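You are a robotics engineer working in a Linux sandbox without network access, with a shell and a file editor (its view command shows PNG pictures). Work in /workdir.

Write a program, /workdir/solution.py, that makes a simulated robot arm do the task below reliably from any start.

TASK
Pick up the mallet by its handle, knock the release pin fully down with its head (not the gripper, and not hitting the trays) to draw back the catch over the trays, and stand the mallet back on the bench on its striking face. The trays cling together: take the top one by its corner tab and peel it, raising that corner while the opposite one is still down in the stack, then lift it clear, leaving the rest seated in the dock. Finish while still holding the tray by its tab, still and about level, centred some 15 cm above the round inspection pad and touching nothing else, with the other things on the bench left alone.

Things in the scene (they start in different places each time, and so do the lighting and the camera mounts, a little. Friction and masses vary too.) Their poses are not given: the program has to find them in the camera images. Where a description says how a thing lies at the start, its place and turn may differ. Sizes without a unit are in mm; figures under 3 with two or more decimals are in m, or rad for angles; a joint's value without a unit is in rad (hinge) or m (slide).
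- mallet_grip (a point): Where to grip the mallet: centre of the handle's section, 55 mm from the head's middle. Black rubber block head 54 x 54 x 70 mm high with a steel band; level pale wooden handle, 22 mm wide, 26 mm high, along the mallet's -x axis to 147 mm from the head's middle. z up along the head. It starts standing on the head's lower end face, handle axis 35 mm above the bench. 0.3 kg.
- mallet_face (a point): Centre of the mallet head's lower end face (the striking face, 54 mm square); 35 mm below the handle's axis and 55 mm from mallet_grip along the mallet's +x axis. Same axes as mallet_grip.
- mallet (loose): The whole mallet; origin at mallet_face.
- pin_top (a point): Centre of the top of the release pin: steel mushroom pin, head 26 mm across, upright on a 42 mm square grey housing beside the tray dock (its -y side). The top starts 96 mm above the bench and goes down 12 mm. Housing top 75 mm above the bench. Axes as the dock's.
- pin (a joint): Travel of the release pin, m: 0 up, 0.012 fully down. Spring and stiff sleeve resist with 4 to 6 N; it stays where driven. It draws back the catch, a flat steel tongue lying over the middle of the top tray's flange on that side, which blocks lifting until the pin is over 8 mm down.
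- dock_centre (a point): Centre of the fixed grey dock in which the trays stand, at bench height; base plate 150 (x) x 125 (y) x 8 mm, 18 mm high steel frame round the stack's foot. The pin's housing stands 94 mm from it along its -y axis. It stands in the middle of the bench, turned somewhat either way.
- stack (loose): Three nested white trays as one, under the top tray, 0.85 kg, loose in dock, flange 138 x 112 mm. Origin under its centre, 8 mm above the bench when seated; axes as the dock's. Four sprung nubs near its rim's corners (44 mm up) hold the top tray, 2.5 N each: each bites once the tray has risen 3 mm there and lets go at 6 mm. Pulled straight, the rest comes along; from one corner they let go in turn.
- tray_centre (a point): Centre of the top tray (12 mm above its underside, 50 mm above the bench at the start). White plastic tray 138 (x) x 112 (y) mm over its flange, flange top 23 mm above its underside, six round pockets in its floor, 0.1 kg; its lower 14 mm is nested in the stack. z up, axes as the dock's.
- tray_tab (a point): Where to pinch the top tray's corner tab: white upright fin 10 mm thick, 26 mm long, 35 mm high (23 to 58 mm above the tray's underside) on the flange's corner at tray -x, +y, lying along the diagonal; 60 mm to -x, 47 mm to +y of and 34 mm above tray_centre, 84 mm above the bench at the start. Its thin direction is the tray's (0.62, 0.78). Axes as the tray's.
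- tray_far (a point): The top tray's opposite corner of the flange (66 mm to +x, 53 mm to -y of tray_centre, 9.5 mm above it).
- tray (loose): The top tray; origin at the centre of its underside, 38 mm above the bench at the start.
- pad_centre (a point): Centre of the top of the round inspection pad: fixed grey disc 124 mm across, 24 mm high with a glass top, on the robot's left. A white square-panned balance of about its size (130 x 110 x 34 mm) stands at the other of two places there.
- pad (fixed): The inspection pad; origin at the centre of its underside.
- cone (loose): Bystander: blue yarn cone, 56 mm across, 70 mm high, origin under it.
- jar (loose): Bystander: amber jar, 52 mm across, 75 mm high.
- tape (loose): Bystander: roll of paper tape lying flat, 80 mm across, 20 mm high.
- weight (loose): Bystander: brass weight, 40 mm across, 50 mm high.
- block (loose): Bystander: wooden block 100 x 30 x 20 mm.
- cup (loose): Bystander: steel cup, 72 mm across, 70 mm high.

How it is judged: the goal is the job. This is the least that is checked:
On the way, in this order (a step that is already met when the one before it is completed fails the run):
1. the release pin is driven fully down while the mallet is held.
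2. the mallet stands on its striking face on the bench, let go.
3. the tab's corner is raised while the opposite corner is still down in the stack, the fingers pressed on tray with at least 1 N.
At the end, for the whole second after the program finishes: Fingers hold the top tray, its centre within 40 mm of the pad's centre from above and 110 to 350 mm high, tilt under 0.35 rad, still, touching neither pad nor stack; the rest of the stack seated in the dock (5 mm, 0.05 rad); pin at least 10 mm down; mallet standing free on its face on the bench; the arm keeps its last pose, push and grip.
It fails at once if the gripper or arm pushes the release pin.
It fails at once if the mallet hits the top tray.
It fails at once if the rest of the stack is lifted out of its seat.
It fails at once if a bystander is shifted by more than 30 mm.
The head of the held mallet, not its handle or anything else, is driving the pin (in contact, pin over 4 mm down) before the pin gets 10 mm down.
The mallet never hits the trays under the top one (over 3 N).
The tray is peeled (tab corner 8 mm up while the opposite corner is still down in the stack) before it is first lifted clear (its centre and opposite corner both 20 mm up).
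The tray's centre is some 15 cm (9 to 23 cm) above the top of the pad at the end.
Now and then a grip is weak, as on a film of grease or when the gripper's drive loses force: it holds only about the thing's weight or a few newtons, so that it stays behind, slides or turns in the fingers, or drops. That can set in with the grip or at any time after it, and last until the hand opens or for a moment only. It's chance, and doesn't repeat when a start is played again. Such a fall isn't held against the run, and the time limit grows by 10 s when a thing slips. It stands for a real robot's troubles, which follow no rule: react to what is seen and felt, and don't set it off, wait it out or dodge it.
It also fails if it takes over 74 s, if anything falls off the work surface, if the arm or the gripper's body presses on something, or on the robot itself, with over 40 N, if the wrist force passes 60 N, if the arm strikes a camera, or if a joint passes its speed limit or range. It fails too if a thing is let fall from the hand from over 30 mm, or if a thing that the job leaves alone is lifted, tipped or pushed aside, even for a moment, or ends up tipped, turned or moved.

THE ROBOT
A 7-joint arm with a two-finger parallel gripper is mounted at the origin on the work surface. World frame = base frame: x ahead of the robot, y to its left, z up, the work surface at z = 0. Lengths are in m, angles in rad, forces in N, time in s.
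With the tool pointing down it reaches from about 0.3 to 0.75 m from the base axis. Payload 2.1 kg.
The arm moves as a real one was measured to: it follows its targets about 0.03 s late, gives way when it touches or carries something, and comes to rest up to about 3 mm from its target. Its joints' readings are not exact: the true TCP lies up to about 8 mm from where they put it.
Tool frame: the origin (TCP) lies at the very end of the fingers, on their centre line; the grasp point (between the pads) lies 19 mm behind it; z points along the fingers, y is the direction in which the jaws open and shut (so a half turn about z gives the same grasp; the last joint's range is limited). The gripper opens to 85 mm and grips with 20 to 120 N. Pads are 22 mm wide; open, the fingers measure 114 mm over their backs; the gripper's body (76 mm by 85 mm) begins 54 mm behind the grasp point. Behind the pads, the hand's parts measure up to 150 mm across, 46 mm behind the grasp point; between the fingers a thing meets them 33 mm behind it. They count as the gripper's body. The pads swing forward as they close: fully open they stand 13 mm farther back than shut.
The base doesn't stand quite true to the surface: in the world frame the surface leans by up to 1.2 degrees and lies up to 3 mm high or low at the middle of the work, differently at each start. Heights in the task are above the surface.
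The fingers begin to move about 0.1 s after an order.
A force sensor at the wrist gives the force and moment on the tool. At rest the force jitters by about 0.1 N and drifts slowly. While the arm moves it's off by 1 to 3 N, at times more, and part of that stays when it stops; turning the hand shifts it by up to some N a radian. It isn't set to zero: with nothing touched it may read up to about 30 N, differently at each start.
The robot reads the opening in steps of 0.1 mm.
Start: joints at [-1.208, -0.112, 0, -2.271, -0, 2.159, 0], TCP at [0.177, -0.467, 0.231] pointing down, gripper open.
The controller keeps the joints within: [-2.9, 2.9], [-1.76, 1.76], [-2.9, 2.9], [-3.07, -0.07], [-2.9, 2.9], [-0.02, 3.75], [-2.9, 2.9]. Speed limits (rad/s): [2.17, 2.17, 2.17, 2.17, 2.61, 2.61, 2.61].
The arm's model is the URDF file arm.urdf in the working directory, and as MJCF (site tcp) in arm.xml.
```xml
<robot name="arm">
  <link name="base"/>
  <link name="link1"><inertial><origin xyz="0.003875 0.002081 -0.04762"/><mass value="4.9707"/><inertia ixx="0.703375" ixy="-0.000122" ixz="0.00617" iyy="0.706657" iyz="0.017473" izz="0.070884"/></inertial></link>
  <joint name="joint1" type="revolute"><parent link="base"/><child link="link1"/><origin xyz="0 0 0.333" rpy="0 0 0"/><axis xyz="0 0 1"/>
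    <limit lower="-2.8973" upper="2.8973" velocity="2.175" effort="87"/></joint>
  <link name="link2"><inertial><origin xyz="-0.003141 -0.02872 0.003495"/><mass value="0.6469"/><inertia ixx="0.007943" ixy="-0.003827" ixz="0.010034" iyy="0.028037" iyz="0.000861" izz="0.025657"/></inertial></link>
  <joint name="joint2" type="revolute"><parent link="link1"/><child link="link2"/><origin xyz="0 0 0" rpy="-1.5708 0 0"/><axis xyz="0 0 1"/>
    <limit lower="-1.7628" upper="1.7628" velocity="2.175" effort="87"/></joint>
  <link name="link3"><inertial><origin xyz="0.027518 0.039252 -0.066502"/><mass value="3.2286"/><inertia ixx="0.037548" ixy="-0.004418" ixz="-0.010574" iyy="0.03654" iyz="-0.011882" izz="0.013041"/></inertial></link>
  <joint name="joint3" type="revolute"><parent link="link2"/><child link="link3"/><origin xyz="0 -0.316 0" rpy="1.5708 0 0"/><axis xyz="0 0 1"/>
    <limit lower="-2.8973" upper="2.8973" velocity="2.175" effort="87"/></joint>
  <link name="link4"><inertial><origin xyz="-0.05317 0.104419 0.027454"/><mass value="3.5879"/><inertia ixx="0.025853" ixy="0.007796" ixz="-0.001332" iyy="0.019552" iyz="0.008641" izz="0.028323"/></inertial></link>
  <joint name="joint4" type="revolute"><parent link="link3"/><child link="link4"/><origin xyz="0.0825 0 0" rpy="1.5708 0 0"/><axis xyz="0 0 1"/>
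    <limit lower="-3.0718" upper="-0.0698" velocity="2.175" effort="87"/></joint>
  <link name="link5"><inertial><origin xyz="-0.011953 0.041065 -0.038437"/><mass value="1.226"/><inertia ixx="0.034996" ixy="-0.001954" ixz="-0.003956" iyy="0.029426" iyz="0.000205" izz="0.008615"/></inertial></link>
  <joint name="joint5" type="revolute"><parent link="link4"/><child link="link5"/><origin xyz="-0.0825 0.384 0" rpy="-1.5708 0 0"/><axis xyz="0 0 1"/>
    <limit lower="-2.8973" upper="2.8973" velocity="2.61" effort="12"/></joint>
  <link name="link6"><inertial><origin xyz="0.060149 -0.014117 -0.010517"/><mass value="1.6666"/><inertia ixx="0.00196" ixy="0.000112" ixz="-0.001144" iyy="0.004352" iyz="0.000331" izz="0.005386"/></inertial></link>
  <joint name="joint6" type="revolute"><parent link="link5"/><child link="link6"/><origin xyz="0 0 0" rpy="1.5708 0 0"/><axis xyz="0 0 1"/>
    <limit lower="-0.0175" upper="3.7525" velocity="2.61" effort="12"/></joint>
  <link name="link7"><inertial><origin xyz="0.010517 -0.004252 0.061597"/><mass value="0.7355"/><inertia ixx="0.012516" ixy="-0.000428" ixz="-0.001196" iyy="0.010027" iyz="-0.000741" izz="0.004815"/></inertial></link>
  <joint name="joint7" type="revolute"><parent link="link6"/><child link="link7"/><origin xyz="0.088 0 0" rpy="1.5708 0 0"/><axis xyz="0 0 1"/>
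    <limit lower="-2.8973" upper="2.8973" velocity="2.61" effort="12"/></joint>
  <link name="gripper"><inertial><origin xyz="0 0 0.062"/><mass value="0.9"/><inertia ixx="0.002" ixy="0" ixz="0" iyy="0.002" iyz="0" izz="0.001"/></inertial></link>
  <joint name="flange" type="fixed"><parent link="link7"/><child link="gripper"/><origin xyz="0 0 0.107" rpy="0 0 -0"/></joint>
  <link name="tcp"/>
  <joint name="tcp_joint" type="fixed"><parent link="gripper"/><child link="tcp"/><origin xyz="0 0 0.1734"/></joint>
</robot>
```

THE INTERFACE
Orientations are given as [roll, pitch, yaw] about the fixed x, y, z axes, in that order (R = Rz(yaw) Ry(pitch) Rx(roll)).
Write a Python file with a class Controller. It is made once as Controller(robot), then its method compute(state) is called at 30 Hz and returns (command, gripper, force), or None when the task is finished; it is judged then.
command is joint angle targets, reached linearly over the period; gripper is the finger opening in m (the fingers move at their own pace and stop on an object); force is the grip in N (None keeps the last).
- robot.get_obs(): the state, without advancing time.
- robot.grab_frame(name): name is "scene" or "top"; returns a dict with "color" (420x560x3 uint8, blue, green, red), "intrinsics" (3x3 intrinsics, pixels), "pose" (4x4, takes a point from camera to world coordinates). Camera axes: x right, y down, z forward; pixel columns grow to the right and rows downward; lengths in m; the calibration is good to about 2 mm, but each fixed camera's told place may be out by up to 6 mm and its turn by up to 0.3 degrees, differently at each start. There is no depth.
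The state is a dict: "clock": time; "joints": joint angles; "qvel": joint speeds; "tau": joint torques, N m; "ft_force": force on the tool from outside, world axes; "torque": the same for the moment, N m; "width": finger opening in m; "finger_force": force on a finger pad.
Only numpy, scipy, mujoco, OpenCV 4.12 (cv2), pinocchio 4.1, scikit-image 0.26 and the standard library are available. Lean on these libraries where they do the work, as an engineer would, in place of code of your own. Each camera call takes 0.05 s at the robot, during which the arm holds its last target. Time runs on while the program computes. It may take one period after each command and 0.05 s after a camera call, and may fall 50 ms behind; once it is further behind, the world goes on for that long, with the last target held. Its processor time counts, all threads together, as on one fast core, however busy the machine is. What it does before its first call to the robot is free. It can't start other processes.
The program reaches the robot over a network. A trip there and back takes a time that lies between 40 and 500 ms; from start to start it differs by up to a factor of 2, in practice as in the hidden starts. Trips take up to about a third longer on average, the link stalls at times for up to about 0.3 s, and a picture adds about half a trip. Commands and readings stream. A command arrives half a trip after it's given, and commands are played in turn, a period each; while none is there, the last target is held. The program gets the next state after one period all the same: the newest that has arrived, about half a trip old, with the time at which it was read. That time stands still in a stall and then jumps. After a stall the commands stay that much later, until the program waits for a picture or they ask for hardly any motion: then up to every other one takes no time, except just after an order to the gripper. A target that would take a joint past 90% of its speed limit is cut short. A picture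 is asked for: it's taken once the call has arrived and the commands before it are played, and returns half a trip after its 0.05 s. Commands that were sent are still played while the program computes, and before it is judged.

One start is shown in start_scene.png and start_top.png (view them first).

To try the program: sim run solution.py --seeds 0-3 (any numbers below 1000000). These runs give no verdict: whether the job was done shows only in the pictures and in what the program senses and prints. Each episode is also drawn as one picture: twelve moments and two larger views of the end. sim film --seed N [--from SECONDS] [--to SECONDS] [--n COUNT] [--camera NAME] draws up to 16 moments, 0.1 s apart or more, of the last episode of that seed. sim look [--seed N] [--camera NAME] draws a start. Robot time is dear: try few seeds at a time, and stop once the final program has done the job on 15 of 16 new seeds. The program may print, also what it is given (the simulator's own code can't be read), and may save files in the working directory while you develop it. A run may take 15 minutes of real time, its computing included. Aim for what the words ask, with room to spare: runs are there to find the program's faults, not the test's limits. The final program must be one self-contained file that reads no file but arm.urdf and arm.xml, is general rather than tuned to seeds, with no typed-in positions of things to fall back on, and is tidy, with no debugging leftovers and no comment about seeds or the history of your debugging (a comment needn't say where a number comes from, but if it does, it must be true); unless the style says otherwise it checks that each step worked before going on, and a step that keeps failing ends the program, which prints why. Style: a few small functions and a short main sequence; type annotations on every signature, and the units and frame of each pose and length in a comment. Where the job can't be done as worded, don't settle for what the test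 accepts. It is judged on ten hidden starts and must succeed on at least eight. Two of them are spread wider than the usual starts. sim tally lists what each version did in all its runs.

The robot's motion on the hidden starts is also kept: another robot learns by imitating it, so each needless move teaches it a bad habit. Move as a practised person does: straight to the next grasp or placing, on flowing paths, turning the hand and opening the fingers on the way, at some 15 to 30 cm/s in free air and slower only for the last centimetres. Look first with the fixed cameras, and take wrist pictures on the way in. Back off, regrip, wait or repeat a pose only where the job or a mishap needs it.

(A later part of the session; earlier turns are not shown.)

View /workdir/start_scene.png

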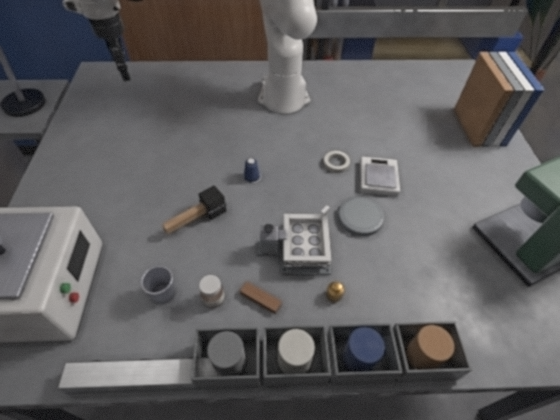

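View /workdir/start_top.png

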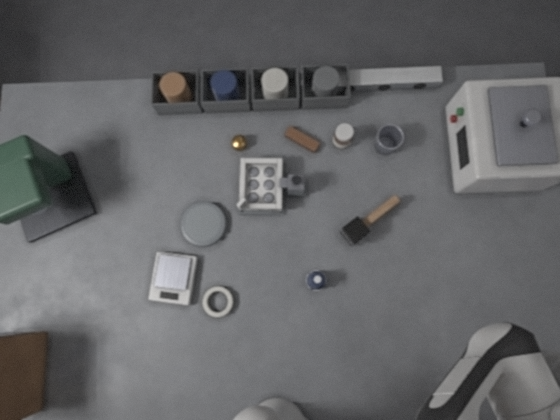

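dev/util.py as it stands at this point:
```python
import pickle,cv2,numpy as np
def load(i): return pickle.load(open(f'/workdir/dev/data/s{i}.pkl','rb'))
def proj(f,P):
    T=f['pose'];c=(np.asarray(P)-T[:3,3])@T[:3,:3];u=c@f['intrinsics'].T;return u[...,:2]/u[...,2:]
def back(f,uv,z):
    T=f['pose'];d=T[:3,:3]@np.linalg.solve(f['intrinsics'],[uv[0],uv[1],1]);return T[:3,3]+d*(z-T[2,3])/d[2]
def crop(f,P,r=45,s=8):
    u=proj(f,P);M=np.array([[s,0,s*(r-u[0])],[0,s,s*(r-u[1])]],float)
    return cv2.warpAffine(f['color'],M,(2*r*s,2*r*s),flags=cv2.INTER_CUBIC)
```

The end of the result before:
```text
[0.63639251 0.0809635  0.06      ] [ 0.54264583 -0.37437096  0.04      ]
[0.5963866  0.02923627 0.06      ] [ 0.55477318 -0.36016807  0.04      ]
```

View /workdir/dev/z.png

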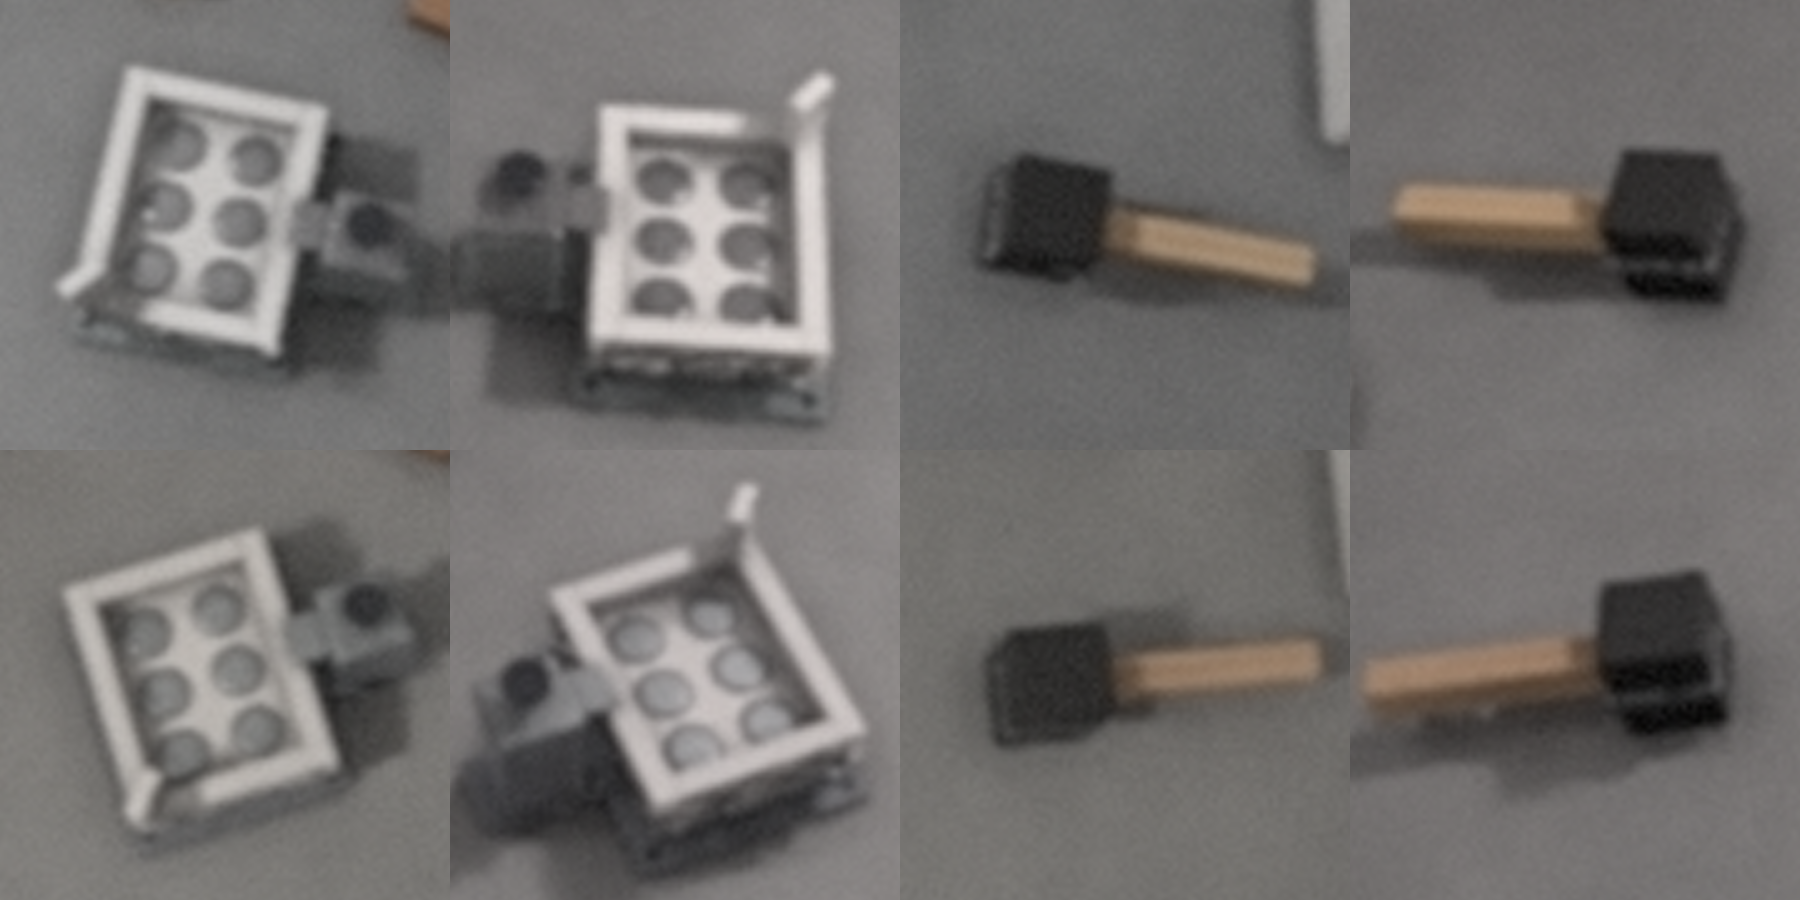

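```bash
cd /workdir/dev; cat > p0.py <<'E'
from util import *
import time
def rect(f,img,z,x0,y0,nx,ny,s,yaw=0):
    c,sn=np.cos(yaw),np.sin(yaw)
    A=np.array([[c*s,-sn*s,x0],[sn*s,c*s,y0],[0,0,z],[0,0,1]])
    H=f['intrinsics']@np.linalg.inv(f['pose'])[:3]@A
    return cv2.warpPerspective(img,H,(nx,ny),flags=cv2.INTER_LINEAR|cv2.WARP_INVERSE_MAP)
s=.003
g=(np.mgrid[-32:33,-32:33]*s)[::-1]
def tmpl(a):
    x=np.cos(a)*g[0]+np.sin(a)*g[1];y=-np.sin(a)*g[0]+np.cos(a)*g[1]
    t=((abs(x)<.069)&(abs(y)<.056))*1.-((abs(x)<.057)&(abs(y)<.044))*.7
    return t.astype('f4')
acc={'top0':[], 'scene0':[]}
for i in range(24):
    d=load(i);out=[]
    for cam in acc:
        f=d[cam];G=cv2.cvtColor(f['color'],cv2.COLOR_BGR2GRAY).astype('f4')
        R=rect(f,G,.061,.25,-.25,200,180,s)
        best=max((cv2.minMaxLoc(cv2.matchTemplate(R,tmpl(a),cv2.TM_CCOEFF_NORMED))[1::2]+(a,) for a in np.radians(np.arange(-45,46,2))))
        x,y=np.array(best[1])*s+32*s+[.25,-.25];a=best[2]
        out+=[best[0],x,y,a]
        c,sn=np.cos(a),np.sin(a)
        acc[cam].append(rect(f,G,.061,x-.1*c+.14*sn,y-.1*sn-.14*c,800,960,.00025,a))
    print(i,np.round(out,3))
im=np.hstack([np.median(acc[c],0) for c in acc]);im=cv2.cvtColor(np.clip(im*1.3,0,255).astype('u1'),cv2.COLOR_GRAY2BGR)
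for k in range(0,1600,40): im[:8,k]=(0,0,255); im[556:564,k]=(0,0,255)
for k in range(0,960,40): im[k,396:404]=(0,0,255);im[k,1196:1204]=(0,0,255)
cv2.imwrite('z.png',im)
E
python p0.py
```

View /workdir/dev/z.png

```text
0 [0.745 0.598 0.143 0.332 0.541 0.61  0.134 0.332]
1 [ 0.692  0.511  0.104 -0.297  0.589  0.493  0.104 -0.297]
2 [0.595 0.481 0.095 0.157 0.585 0.487 0.098 0.192]
3 [ 0.657  0.649  0.095 -0.192  0.659  0.637  0.098 -0.192]
4 [ 0.698  0.592  0.107 -0.227  0.621  0.586  0.11  -0.227]
5 [ 0.681  0.481  0.101 -0.017  0.614  0.478  0.098  0.017]
6 [ 0.703  0.649 -0.082 -0.297  0.572  0.652 -0.082 -0.297]
7 [0.676 0.598 0.044 0.262 0.576 0.589 0.044 0.262]
8 [ 0.624  0.535  0.083 -0.297  0.648  0.532  0.089 -0.262]
9 [0.759 0.55  0.08  0.297 0.638 0.559 0.083 0.262]
10 [ 0.717  0.655 -0.004 -0.192  0.547  0.661  0.002 -0.192]
11 [ 0.695  0.646  0.014 -0.401  0.676  0.649  0.014 -0.401]
12 [ 0.633  0.487  0.074 -0.192  0.597  0.481  0.074 -0.192]
13 [ 0.655  0.487 -0.016 -0.541  0.408  0.493 -0.019 -0.541]
14 [0.671 0.535 0.017 0.262 0.71  0.538 0.014 0.262]
15 [ 0.692  0.586  0.017 -0.297  0.711  0.589  0.014 -0.262]
16 [ 0.697  0.496 -0.055 -0.262  0.676  0.502 -0.043 -0.262]
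17 [ 0.634  0.583  0.062 -0.017  0.559  0.592  0.056  0.017]
18 [ 0.682  0.571  0.029 -0.262  0.424  0.574  0.029 -0.262]
19 [ 0.747  0.637 -0.016 -0.401  0.681  0.631 -0.019 -0.401]
20 [ 0.762  0.508 -0.01   0.087  0.637  0.511 -0.01   0.087]
21 [ 0.576  0.478 -0.073 -0.646  0.626  0.466 -0.079 -0.646]
22 [0.632 0.592 0.11  0.401 0.727 0.592 0.116 0.401]
23 [ 0.65   0.565 -0.004 -0.401  0.672  0.559  0.005 -0.367]
```

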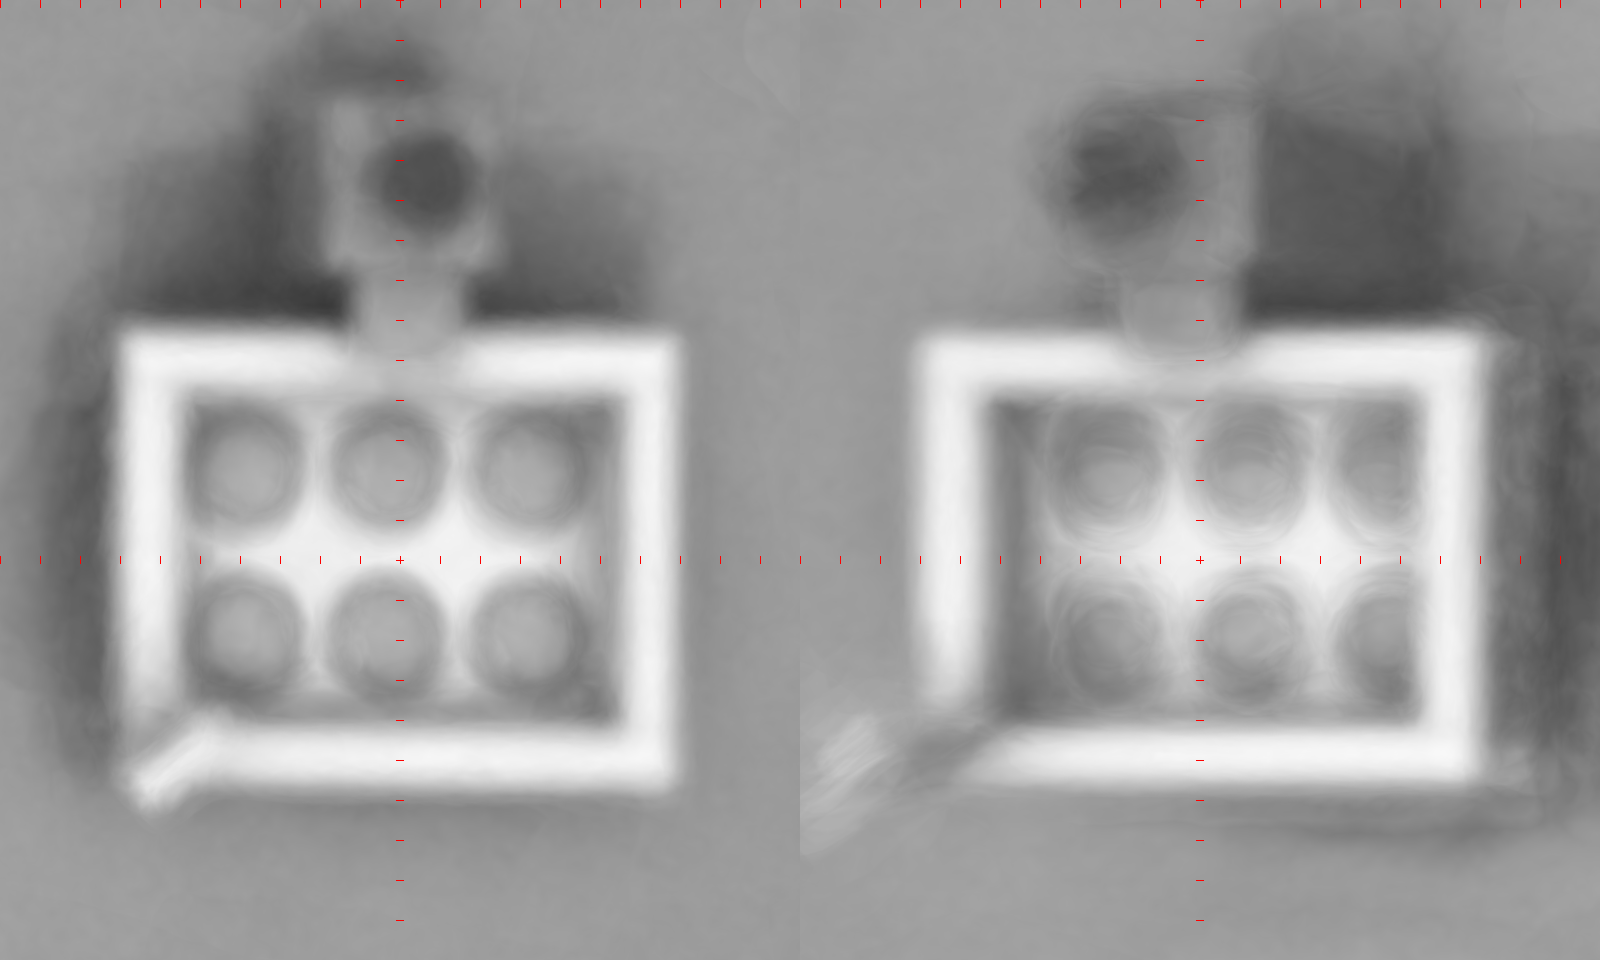

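```bash
cd /workdir/dev; cat > head.py <<'E'
"""Knock the release pin down with the mallet, then peel the top tray and show it over the pad.

Units are m, rad, N and s. A pose is a 4x4 matrix that takes points from the named thing's
frame to the world (robot base) frame, unless its comment says otherwise.
"""
from __future__ import annotations

from collections import deque
from collections.abc import Callable, Generator, Sequence
from dataclasses import dataclass
from pathlib import Path
from typing import Any

import cv2
import mujoco
import numpy as np
from scipy.ndimage import gaussian_filter1d
from scipy.optimize import least_squares
from scipy.spatial.transform import Rotation, Slerp

cv2.setNumThreads(1)

Array = np.ndarray
Vector = Sequence[float] | Array

E
cat > vis.py <<'E'
# ---- The things: m, each in its own frame ----
HEAD_BOX = ((-0.027, -0.027, 0.0), (0.027, 0.027, 0.070))  # mallet frame, two corners
HANDLE_BOX = ((-0.147, -0.011, 0.022), (-0.027, 0.011, 0.048))  # mallet frame, two corners
MALLET_GRIP = np.array([-0.055, 0.0, 0.035])  # mallet frame
TRAY_SEAT = 0.038  # height of the top tray's underside above the bench, in the dock
FLANGE_Z = 0.023  # tray frame, top of the flange
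FLANGE_OUT, FLANGE_IN = (0.069, 0.056), (0.055, 0.042)  # tray frame, half sizes
POCKETS = [(x, y, 0.004) for x in (-0.035, 0.0, 0.035) for y in (-0.021, 0.021)]  # tray frame
POCKET_RADIUS = 0.015
TRAY_CENTRE = np.array([0.0, 0.0, 0.012])  # tray frame
TAB = np.array([-0.060, 0.047, 0.046])  # tray frame, where to pinch
TAB_YAW = np.arctan2(-0.62, 0.78)  # tray frame, from the tab toward the opposite corner
TAB_THICKNESS = 0.010
TRAY_HEEL = np.array([0.060, -0.047, 0.010])  # tray frame, corner that stays down in the peel
PIN_TOP = np.array([0.0, -0.094, 0.096 - TRAY_SEAT])  # frame of the seated top tray
PIN_TRAVEL = 0.012
PAD_RADIUS, PAD_HEIGHT = 0.062, 0.024

# ---- The map searched in the pictures: the bench within the arm's reach, world frame ----
MAP_CORNER = np.array([0.15, -0.65])  # m, x and y of cell (0, 0)
MAP_CELL = 0.004  # m
MAP_SIZE = (180, 325)  # cells along x and y

UP = np.array([0.0, 0.0, 1.0])


class Failure(Exception):
    """A step that cannot be made to work; its text says why."""


# ---- Geometry ----
def make_pose(position: Vector = (0, 0, 0), rotvec: Vector = (0, 0, 0)) -> Array:
    """Pose from a position (m) and a rotation vector (rad), both in the parent frame."""
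    pose = np.eye(4)
    pose[:3, :3], pose[:3, 3] = cv2.Rodrigues(np.asarray(rotvec, float))[0], position
    return pose


def apply(pose: Array, points: Vector) -> Array:
    """Points (m) taken from the pose's own frame to its parent frame."""
    return np.asarray(points) @ pose[:3, :3].T + pose[:3, 3]


def shifted(pose: Array, offset: Vector) -> Array:
    """The pose moved by an offset (m, world)."""
    return make_pose(offset) @ pose


def turned(pose: Array, rotvec: Vector, pivot: Array) -> Array:
    """The pose turned by a rotation vector (rad, world) about a pivot (m, world)."""
    return make_pose(pivot, rotvec) @ make_pose(-pivot) @ pose


def yaw_of(pose: Array) -> float:
    """Heading of the pose's x axis (rad, world)."""
    return float(np.arctan2(pose[1, 0], pose[0, 0]))


def rotvec_between(start: Array, end: Array) -> Array:
    """Rotation vector (rad, world) that turns one pose's axes into the other's."""
    return Rotation.from_matrix(end[:3, :3] @ start[:3, :3].T).as_rotvec()


# ---- Vision ----
class View:
    """One calibrated picture, split into the channels in which things stand out."""

    def __init__(self, frame: dict[str, Array]) -> None:
        colour = frame["color"].astype(np.float32)
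        grey = colour.mean(axis=2)
        warm = (colour[..., 2] - colour[..., 0]) / (3 * grey + 30)
        light = np.log((grey + 10) / (np.median(grey) + 10))
        self.channels = {"light": light, "dark": -light, "warm": 4 * (warm - np.median(warm))}
        self.matrix = frame["intrinsics"] @ np.linalg.inv(frame["pose"])[:3]  # world to pixels

    def project(self, points: Array) -> Array:
        """Pixels of points (m, world)."""
        rays = points @ self.matrix[:, :3].T + self.matrix[:, 3]
        return rays[..., :2] / rays[..., 2:]

    def sample(self, channel: str, pixels: Array) -> Array:
        """A channel's values at a 2-D array of pixels."""
        return cv2.remap(self.channels[channel], pixels.astype(np.float32), None,
                         cv2.INTER_CUBIC, borderMode=cv2.BORDER_REPLICATE)

    def plan(self, channel: str, height: float) -> Array:
        """A channel redrawn as the map of the level plane at a height (m, world)."""
        cells = np.array([[MAP_CELL, 0, MAP_CORNER[0]], [0, MAP_CELL, MAP_CORNER[1]],
                          [0, 0, height], [0, 0, 1]])
        return cv2.warpPerspective(self.channels[channel], self.matrix @ cells, MAP_SIZE,
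                                   flags=cv2.INTER_LINEAR | cv2.WARP_INVERSE_MAP)


# A closed line (m, thing's frame) and the channel that is higher inside it than outside.
Outline = tuple[Array, str]
Model = Callable[[View, Array], list[Outline]]


def polygon(corners: Array) -> Array:
    """Points (m) about every 5 mm along the sides through some corners (m, same frame)."""
    sides = zip(corners, np.roll(corners, -1, axis=0))
    return np.vstack([np.linspace(a, b, 2 + int(np.linalg.norm(b - a) / 0.005), endpoint=False)
                      for a, b in sides])


def circle(centre: Vector, radius: float) -> Array:
    """Points (m) about every 5 mm round a level circle, in its centre's frame."""
    angles = np.linspace(0, 2 * np.pi, int(radius / 0.0008), endpoint=False)
    return np.asarray(centre) + radius * np.c_[np.cos(angles), np.sin(angles), 0 * angles]


def rectangle(half: Vector, height: float) -> Array:
    """Corners (m) of a level rectangle about its frame's z axis."""
    return np.array([(a * half[0], b * half[1], height)
                     for a, b in ((1, 1), (-1, 1), (-1, -1), (1, -1))])


def mallet_model(view: View, pose: Array) -> list[Outline]:
    """The silhouettes of the mallet's head and handle."""
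    outlines = []
    for box, channel in ((HEAD_BOX, "dark"), (HANDLE_BOX, "warm")):
        corners = np.stack(np.meshgrid(*np.transpose(box)), axis=-1).reshape(-1, 3)
        pixels = view.project(apply(pose, corners)).astype(np.float32)
        hull = cv2.convexHull(pixels, returnPoints=False).ravel()
        outlines.append((polygon(corners[hull]), channel))
    return outlines


def tray_model(view: View, pose: Array) -> list[Outline]:
    """Both edges of the tray's flange, and the top of its tab."""
    tab_top = apply(make_pose(TAB, TAB_YAW * UP), rectangle((0.013, TAB_THICKNESS / 2), 0.012))
    return [(polygon(rectangle(FLANGE_OUT, FLANGE_Z)), "light"),
            (polygon(rectangle(FLANGE_IN, FLANGE_Z)), "dark"), (polygon(tab_top), "light")]


def find_edges(view: View, pose: Array, outline: Outline, reach: float) -> tuple[Array, ...]:
    """Look up to `reach` pixels across an outline for the edge it stands for.

    Returns its points (m, thing's frame), outward normals, edge pixels and weights (0 to 1).
    """
    points, channel = outline
    pixels = view.project(apply(pose, points))
    along = np.roll(pixels, -1, axis=0) - np.roll(pixels, 1, axis=0)
    normals = along[:, ::-1] * (1, -1) / (np.linalg.norm(along, axis=1, keepdims=True) + 1e-9)
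    normals *= np.sign(cv2.contourArea(pixels.astype(np.float32), oriented=True))
    steps = np.arange(-reach - 1, reach + 1.1, 0.25)
    profiles = view.sample(channel, pixels[:, None] + steps[:, None] * normals[:, None])
    drops = profiles[:, :-8] - profiles[:, 8:]
    found = pixels + steps[4 + drops.argmax(axis=1), None] * normals
    return points, normals, found, np.clip(drops.max(axis=1) / 0.25, 0, 1)


def fit(model: Model, views: list[View], pose: Array, free: Sequence[int],
        reaches: Vector = (4, 2.5, 1.5)) -> tuple[Array, float]:
    """Move a pose until the model lies on the pictures' edges; also the share that does.

    `free` picks the motions allowed: 0 to 2 along, 3 to 5 about the world's axes.
    """
    def moved(values: Array) -> Array:
        motion = np.eye(6)[:, free] @ values
        return shifted(turned(pose, 10 * motion[3:], pose[:3, 3]), motion[:3])

    def misses(values: Array) -> Array:
        trial = moved(values)
        return np.concatenate([((view.project(apply(trial, points)) - found) * normals).sum(axis=1)
                               for view, (points, normals, found, _) in edges])

    for reach in reaches:
        edges = [(view, tuple(map(np.concatenate, zip(
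            *(find_edges(view, pose, outline, reach) for outline in model(view, pose))))))
            for view in views]
        weights = np.concatenate([edge[3] for _, edge in edges])
        result = least_squares(lambda values: weights * misses(values), np.zeros(len(free)),
                               loss="cauchy", f_scale=reach / 4, x_scale=0.003, max_nfev=5)
        share = float(np.mean(weights * (np.abs(misses(result.x)) < 0.8)))
        pose = moved(result.x)
    return pose, share


def stencil(radius: float, yaw: float) -> tuple[Array, Array]:
    """x and y (m, in a frame turned by yaw) of the map cells within a radius (m) of its origin."""
    count = round(radius / MAP_CELL)
    y, x = MAP_CELL * np.mgrid[-count:count + 1, -count:count + 1]
    return np.cos(yaw) * x + np.sin(yaw) * y, np.cos(yaw) * y - np.sin(yaw) * x


def best_cell(scores: Array) -> tuple[float, Array]:
    """A map's highest score and its x, y (m, world)."""
    _, score, _, cell = cv2.minMaxLoc(scores)
    return score, MAP_CORNER + MAP_CELL * np.array(cell)


def spot_mallet(view: View) -> Array:
    """Rough pose of the mallet: a black blob with a wood-coloured bar leading from it."""
    x, y = stencil(0.06, 0.0)
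    inside, around = np.hypot(x, y) < 0.026, np.hypot(x, y) > 0.052
    blob = cv2.filter2D(np.clip(view.plan("dark", 0.045), 0, 1), -1,
                        inside / inside.sum() - around / around.sum())
    yaws = np.radians(np.arange(0, 360, 3))
    bar = np.array([(-along, across, 0.04) for across in (0, -0.028, 0.028)
                    for along in np.linspace(0.05, 0.135, 10)])  # m, mallet frame
    bars = np.array([apply(make_pose(rotvec=yaw * UP), bar) for yaw in yaws])
    candidates = []
    for _ in range(8):
        darkness, centre = best_cell(blob)
        cv2.circle(blob, np.rint((centre - MAP_CORNER) / MAP_CELL).astype(int), 10, 0, -1)
        warmth = np.clip(view.sample("warm", view.project(bars + (*centre, 0))), 0, 0.5)
        wood = warmth[:, :10].mean(axis=1) - warmth[:, 10:].mean(axis=1)
        candidates.append((darkness * wood.max(), make_pose((*centre, 0), yaws[wood.argmax()] * UP)))
    return max(candidates, key=lambda candidate: candidate[0])[1]


def spot_tray(view: View, height: float) -> Array:
    """Rough pose, to a half turn, of a tray with its underside at a height (m, world)."""
    plan = np.clip(view.plan("light", height + FLANGE_Z), -0.2, 0.8)
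    candidates = []
    for yaw in np.radians(np.arange(-90, 90, 6)):
        x, y = stencil(0.088, yaw)
        outer, inner = ((abs(x) < a) & (abs(y) < b) for a, b in (FLANGE_OUT, FLANGE_IN))
        pockets = np.any([np.hypot(x - a, y - b) < POCKET_RADIUS for a, b, _ in POCKETS], axis=0)
        template = (outer - 0.5 * inner - 0.3 * pockets).astype(np.float32)
        scores = cv2.matchTemplate(plan, template, cv2.TM_CCOEFF_NORMED)
        score, centre = best_cell(np.pad(scores, len(template) // 2))
        candidates.append((score, make_pose((*centre, height), yaw * UP)))
    return max(candidates, key=lambda candidate: candidate[0])[1]


def find_pad(views: list[View]) -> Array:
    """Centre of the pad's top (m, world): the place most fully ringed by edges at its radius."""
    x, y = stencil(PAD_RADIUS + 0.008, 0.0)
    ring = np.exp(-0.5 * ((np.hypot(x, y) - PAD_RADIUS) / 0.003) ** 2)
    ring, bearing = ring / ring.sum(), np.arctan2(y, x)
    scores = []
    for view in views:
        plan = view.plan("light", PAD_HEIGHT)
        slope = cv2.Sobel(plan, -1, 1, 0) + 1j * cv2.Sobel(plan, -1, 0, 1)
        edge = slope ** 2 / (np.abs(slope) ** 2 + 0.15 ** 2)  # direction doubled, size capped
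        scores.append(cv2.filter2D(edge.real, -1, ring * np.cos(2 * bearing))
                      + cv2.filter2D(edge.imag, -1, ring * np.sin(2 * bearing)))
    score, centre = best_cell(cv2.GaussianBlur(np.mean(scores, axis=0), (0, 0), 1.0))
    return np.array([*centre, PAD_HEIGHT]), score, scores
E
cat > p1.py <<'E'
exec(open('head.py').read()+open('vis.py').read())
from util import *
import time
tiles=[]
for i in range(24):
    d=load(i);t0=time.process_time();V=[View(d['top0']),View(d['scene0'])]
    m=spot_mallet(V[0]);t1=time.process_time();t=spot_tray(V[0],TRAY_SEAT);t2=time.process_time()
    M=[fit(mallet_model,[v],m,[0,1,5],(6,4,2.5,1.5)) for v in V];T=[fit(tray_model,[v],t,[0,1,5],(6,4,2.5,1.5)) for v in V];t3=time.process_time()
    p,sc,S=find_pad(V);t4=time.process_time()
    S=cv2.GaussianBlur(np.mean(S,0),(0,0),1.);cv2.circle(S,np.rint((p[:2]-MAP_CORNER)/MAP_CELL).astype(int),10,0,-1)
    f=lambda A:'%.3f %.3f %5.2f d %5.1f %5.1f %5.3f q %.2f %.2f'%(*A[0][0][:2,3],yaw_of(A[0][0]),*(1e3*(A[1][0]-A[0][0])[:2,3]),yaw_of(A[1][0])-yaw_of(A[0][0]),A[0][1],A[1][1])
    print(i,'M',f(M),'| T',f(T),'| P',p[:2].round(3),'%.2f %.2f'%(sc,S.max()),np.diff([t0,t1,t2,t3,t4]).round(2))
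    row=[]
    for k,c in enumerate(('top0','scene0')):
        for mod,A,off in ((mallet_model,M,(-.05,0,.035)),(tray_model,T,(0,0,.02))):
            P=apply(A[k][0],off);im=crop(d[c],P,40,3);u=proj(d[c],P)
            for pts,_ in mod(V[k],A[k][0]):
                for q in (V[k].project(apply(A[k][0],pts))-u+40)*3: cv2.circle(im,np.rint(q).astype(int),0,(0,255,0))
            row.append(im)
    tiles.append(np.hstack(row))
cv2.imwrite('z.png',np.vstack([np.hstack(tiles[2*r:2*r+2]) for r in range(6)]))
E
python p1.py
```

View /workdir/dev/z.png

```text
0 M 0.584 -0.315  1.96 d  16.3  -5.1 -0.078 q 0.45 0.35 | T 0.600 0.144  0.33 d  10.8 -10.1 -0.007 q 0.71 0.78 | P [0.474 0.382] 0.60 0.46 [0.11 0.08 0.11 0.07]
1 M 0.434 -0.187  1.37 d -14.8   0.3 -0.012 q 0.31 0.38 | T 0.511 0.103 -0.30 d -17.1   1.8 0.015 q 0.73 0.70 | P [0.65  0.238] 0.70 0.47 [0.09 0.08 0.11 0.06]
2 M 0.402 -0.159  1.64 d  11.4   4.0 -0.004 q 0.36 0.51 | T 0.482 0.094  0.17 d   3.5   2.4 0.004 q 0.71 0.75 | P [0.478 0.33 ] 0.62 0.48 [0.05 0.06 0.12 0.06]
3 M 0.548 -0.330  1.37 d   0.7   3.1 -0.021 q 0.49 0.37 | T 0.647 0.095 -0.19 d  -8.8   3.1 0.005 q 0.62 0.74 | P [0.534 0.358] 0.72 0.51 [0.05 0.06 0.12 0.05]
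4 M 0.650 -0.153  1.96 d   2.2   3.9 -0.061 q 0.46 0.34 | T 0.591 0.107 -0.24 d  -2.4   2.9 0.017 q 0.78 0.68 | P [0.442 0.326] 0.66 0.49 [0.04 0.06 0.13 0.05]
5 M 0.541 -0.316  1.64 d   6.8  -1.8 0.025 q 0.46 0.34 | T 0.480 0.100 -0.01 d  -0.9  -1.6 0.018 q 0.58 0.78 | P [0.622 0.218] 0.62 0.47 [0.05 0.08 0.11 0.04]
6 M 0.403 -0.157  2.01 d   2.9   6.0 -0.053 q 0.49 0.31 | T 0.650 -0.083 -0.30 d   4.0   1.3 -0.005 q 0.77 0.71 | P [0.506 0.366] 0.68 0.43 [0.04 0.05 0.08 0.05]
7 M 0.551 -0.321  1.63 d -12.3   3.8 0.009 q 0.48 0.34 | T 0.597 0.043  0.27 d  -6.9   1.5 -0.001 q 0.76 0.73 | P [0.57  0.338] 0.67 0.47 [0.05 0.06 0.11 0.05]
8 M 0.487 -0.255  1.74 d  -6.1   3.2 0.053 q 0.51 0.57 | T 0.535 0.083 -0.27 d  -4.6   5.2 0.002 q 0.73 0.67 | P [0.426 0.318] 0.62 0.51 [0.04 0.05 0.09 0.05]
9 M 0.478 -0.314  1.19 d   9.3   0.6 -0.077 q 0.45 0.34 | T 0.551 0.081  0.30 d   8.8   0.3 -0.011 q 0.70 0.77 | P [0.41  0.366] 0.62 0.45 [0.05 0.05 0.12 0.06]
10 M 0.556 -0.281  1.87 d   8.7   6.8 -0.085 q 0.47 0.50 | T 0.658 -0.005 -0.19 d   3.3   5.7 0.002 q 0.65 0.76 | P [0.366 0.298] 0.62 0.46 [0.05 0.07 0.16 0.05]
11 M 0.502 -0.225  1.47 d   5.2   0.9 -0.021 q 0.53 0.37 | T 0.647 0.016 -0.40 d   3.1  -2.3 -0.005 q 0.71 0.72 | P [0.638 0.338] 0.64 0.47 [0.06 0.1  0.18 0.06]
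12 M 0.569 -0.121  1.98 d  -1.2   3.7 -0.040 q 0.40 0.38 | T 0.487 0.074 -0.17 d  -5.5  -2.1 0.002 q 0.78 0.71 | P [0.59  0.242] 0.64 0.48 [0.05 0.06 0.13 0.05]
13 M 0.377 -0.323  1.40 d  -6.2  -2.8 0.020 q 0.36 0.31 | T 0.489 -0.014 -0.53 d   7.0  -3.8 -0.009 q 0.75 0.72 | P [0.434 0.406] 0.63 0.47 [0.06 0.06 0.14 0.05]
14 M 0.557 -0.225  2.22 d   2.0   4.5 -0.071 q 0.37 0.32 | T 0.534 0.017  0.26 d   1.7  -1.8 0.002 q 0.72 0.73 | P [0.546 0.282] 0.62 0.49 [0.05 0.06 0.15 0.06]
15 M 0.423 -0.150  1.94 d  12.8   0.7 -0.035 q 0.31 0.29 | T 0.586 0.019 -0.28 d   3.3  -2.5 0.006 q 0.80 0.78 | P [0.414 0.426] 0.67 0.47 [0.06 0.07 0.16 0.06]
16 M 0.441 -0.340  1.87 d   0.3  14.8 -0.013 q 0.37 0.40 | T 0.495 -0.053 -0.27 d   6.5   9.9 -0.005 q 0.76 0.75 | P [0.582 0.322] 0.61 0.48 [0.06 0.09 0.14 0.06]
17 M 0.407 -0.275  1.95 d  16.5   4.8 -0.105 q 0.42 0.37 | T 0.584 0.060 -0.00 d   9.0  -5.3 0.011 q 0.72 0.77 | P [0.542 0.302] 0.58 0.44 [0.05 0.08 0.15 0.06]
18 M 0.445 -0.288  1.52 d   3.1   2.5 -0.042 q 0.36 0.37 | T 0.571 0.028 -0.26 d   3.2   0.3 -0.009 q 0.70 0.71 | P [0.434 0.294] 0.69 0.47 [0.04 0.05 0.09 0.04]
19 M 0.583 -0.335  1.29 d  -6.4  -3.4 -0.001 q 0.46 0.39 | T 0.639 -0.016 -0.38 d  -8.5  -3.8 0.002 q 0.71 0.72 | P [0.446 0.354] 0.65 0.49 [0.04 0.05 0.09 0.04]
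20 M 0.644 -0.311  1.18 d  -6.1  -0.6 -0.047 q 0.55 0.39 | T 0.510 -0.011  0.07 d   2.4   2.2 -0.003 q 0.61 0.78 | P [0.566 0.154] 0.65 0.48 [0.04 0.05 0.09 0.05]
21 M 0.519 -0.344  1.28 d -13.4  -6.6 0.002 q 0.48 0.36 | T 0.477 -0.074 -0.65 d -10.5  -5.1 -0.002 q 0.68 0.69 | P [0.654 0.266] 0.67 0.48 [0.04 0.05 0.11 0.05]
22 M 0.514 -0.335  1.44 d  -5.8   3.4 0.013 q 0.40 0.39 | T 0.590 0.111  0.42 d   0.2   4.5 -0.003 q 0.77 0.79 | P [0.438 0.418] 0.76 0.47 [0.05 0.05 0.1  0.05]
23 M 0.582 -0.287  1.32 d  -9.7   8.4 0.000 q 0.48 0.43 | T 0.564 -0.003 -0.37 d  -5.5   6.6 -0.016 q 0.69 0.62 | P [0.562 0.318] 0.67 0.48 [0.04 0.06 0.12 0.04]
```

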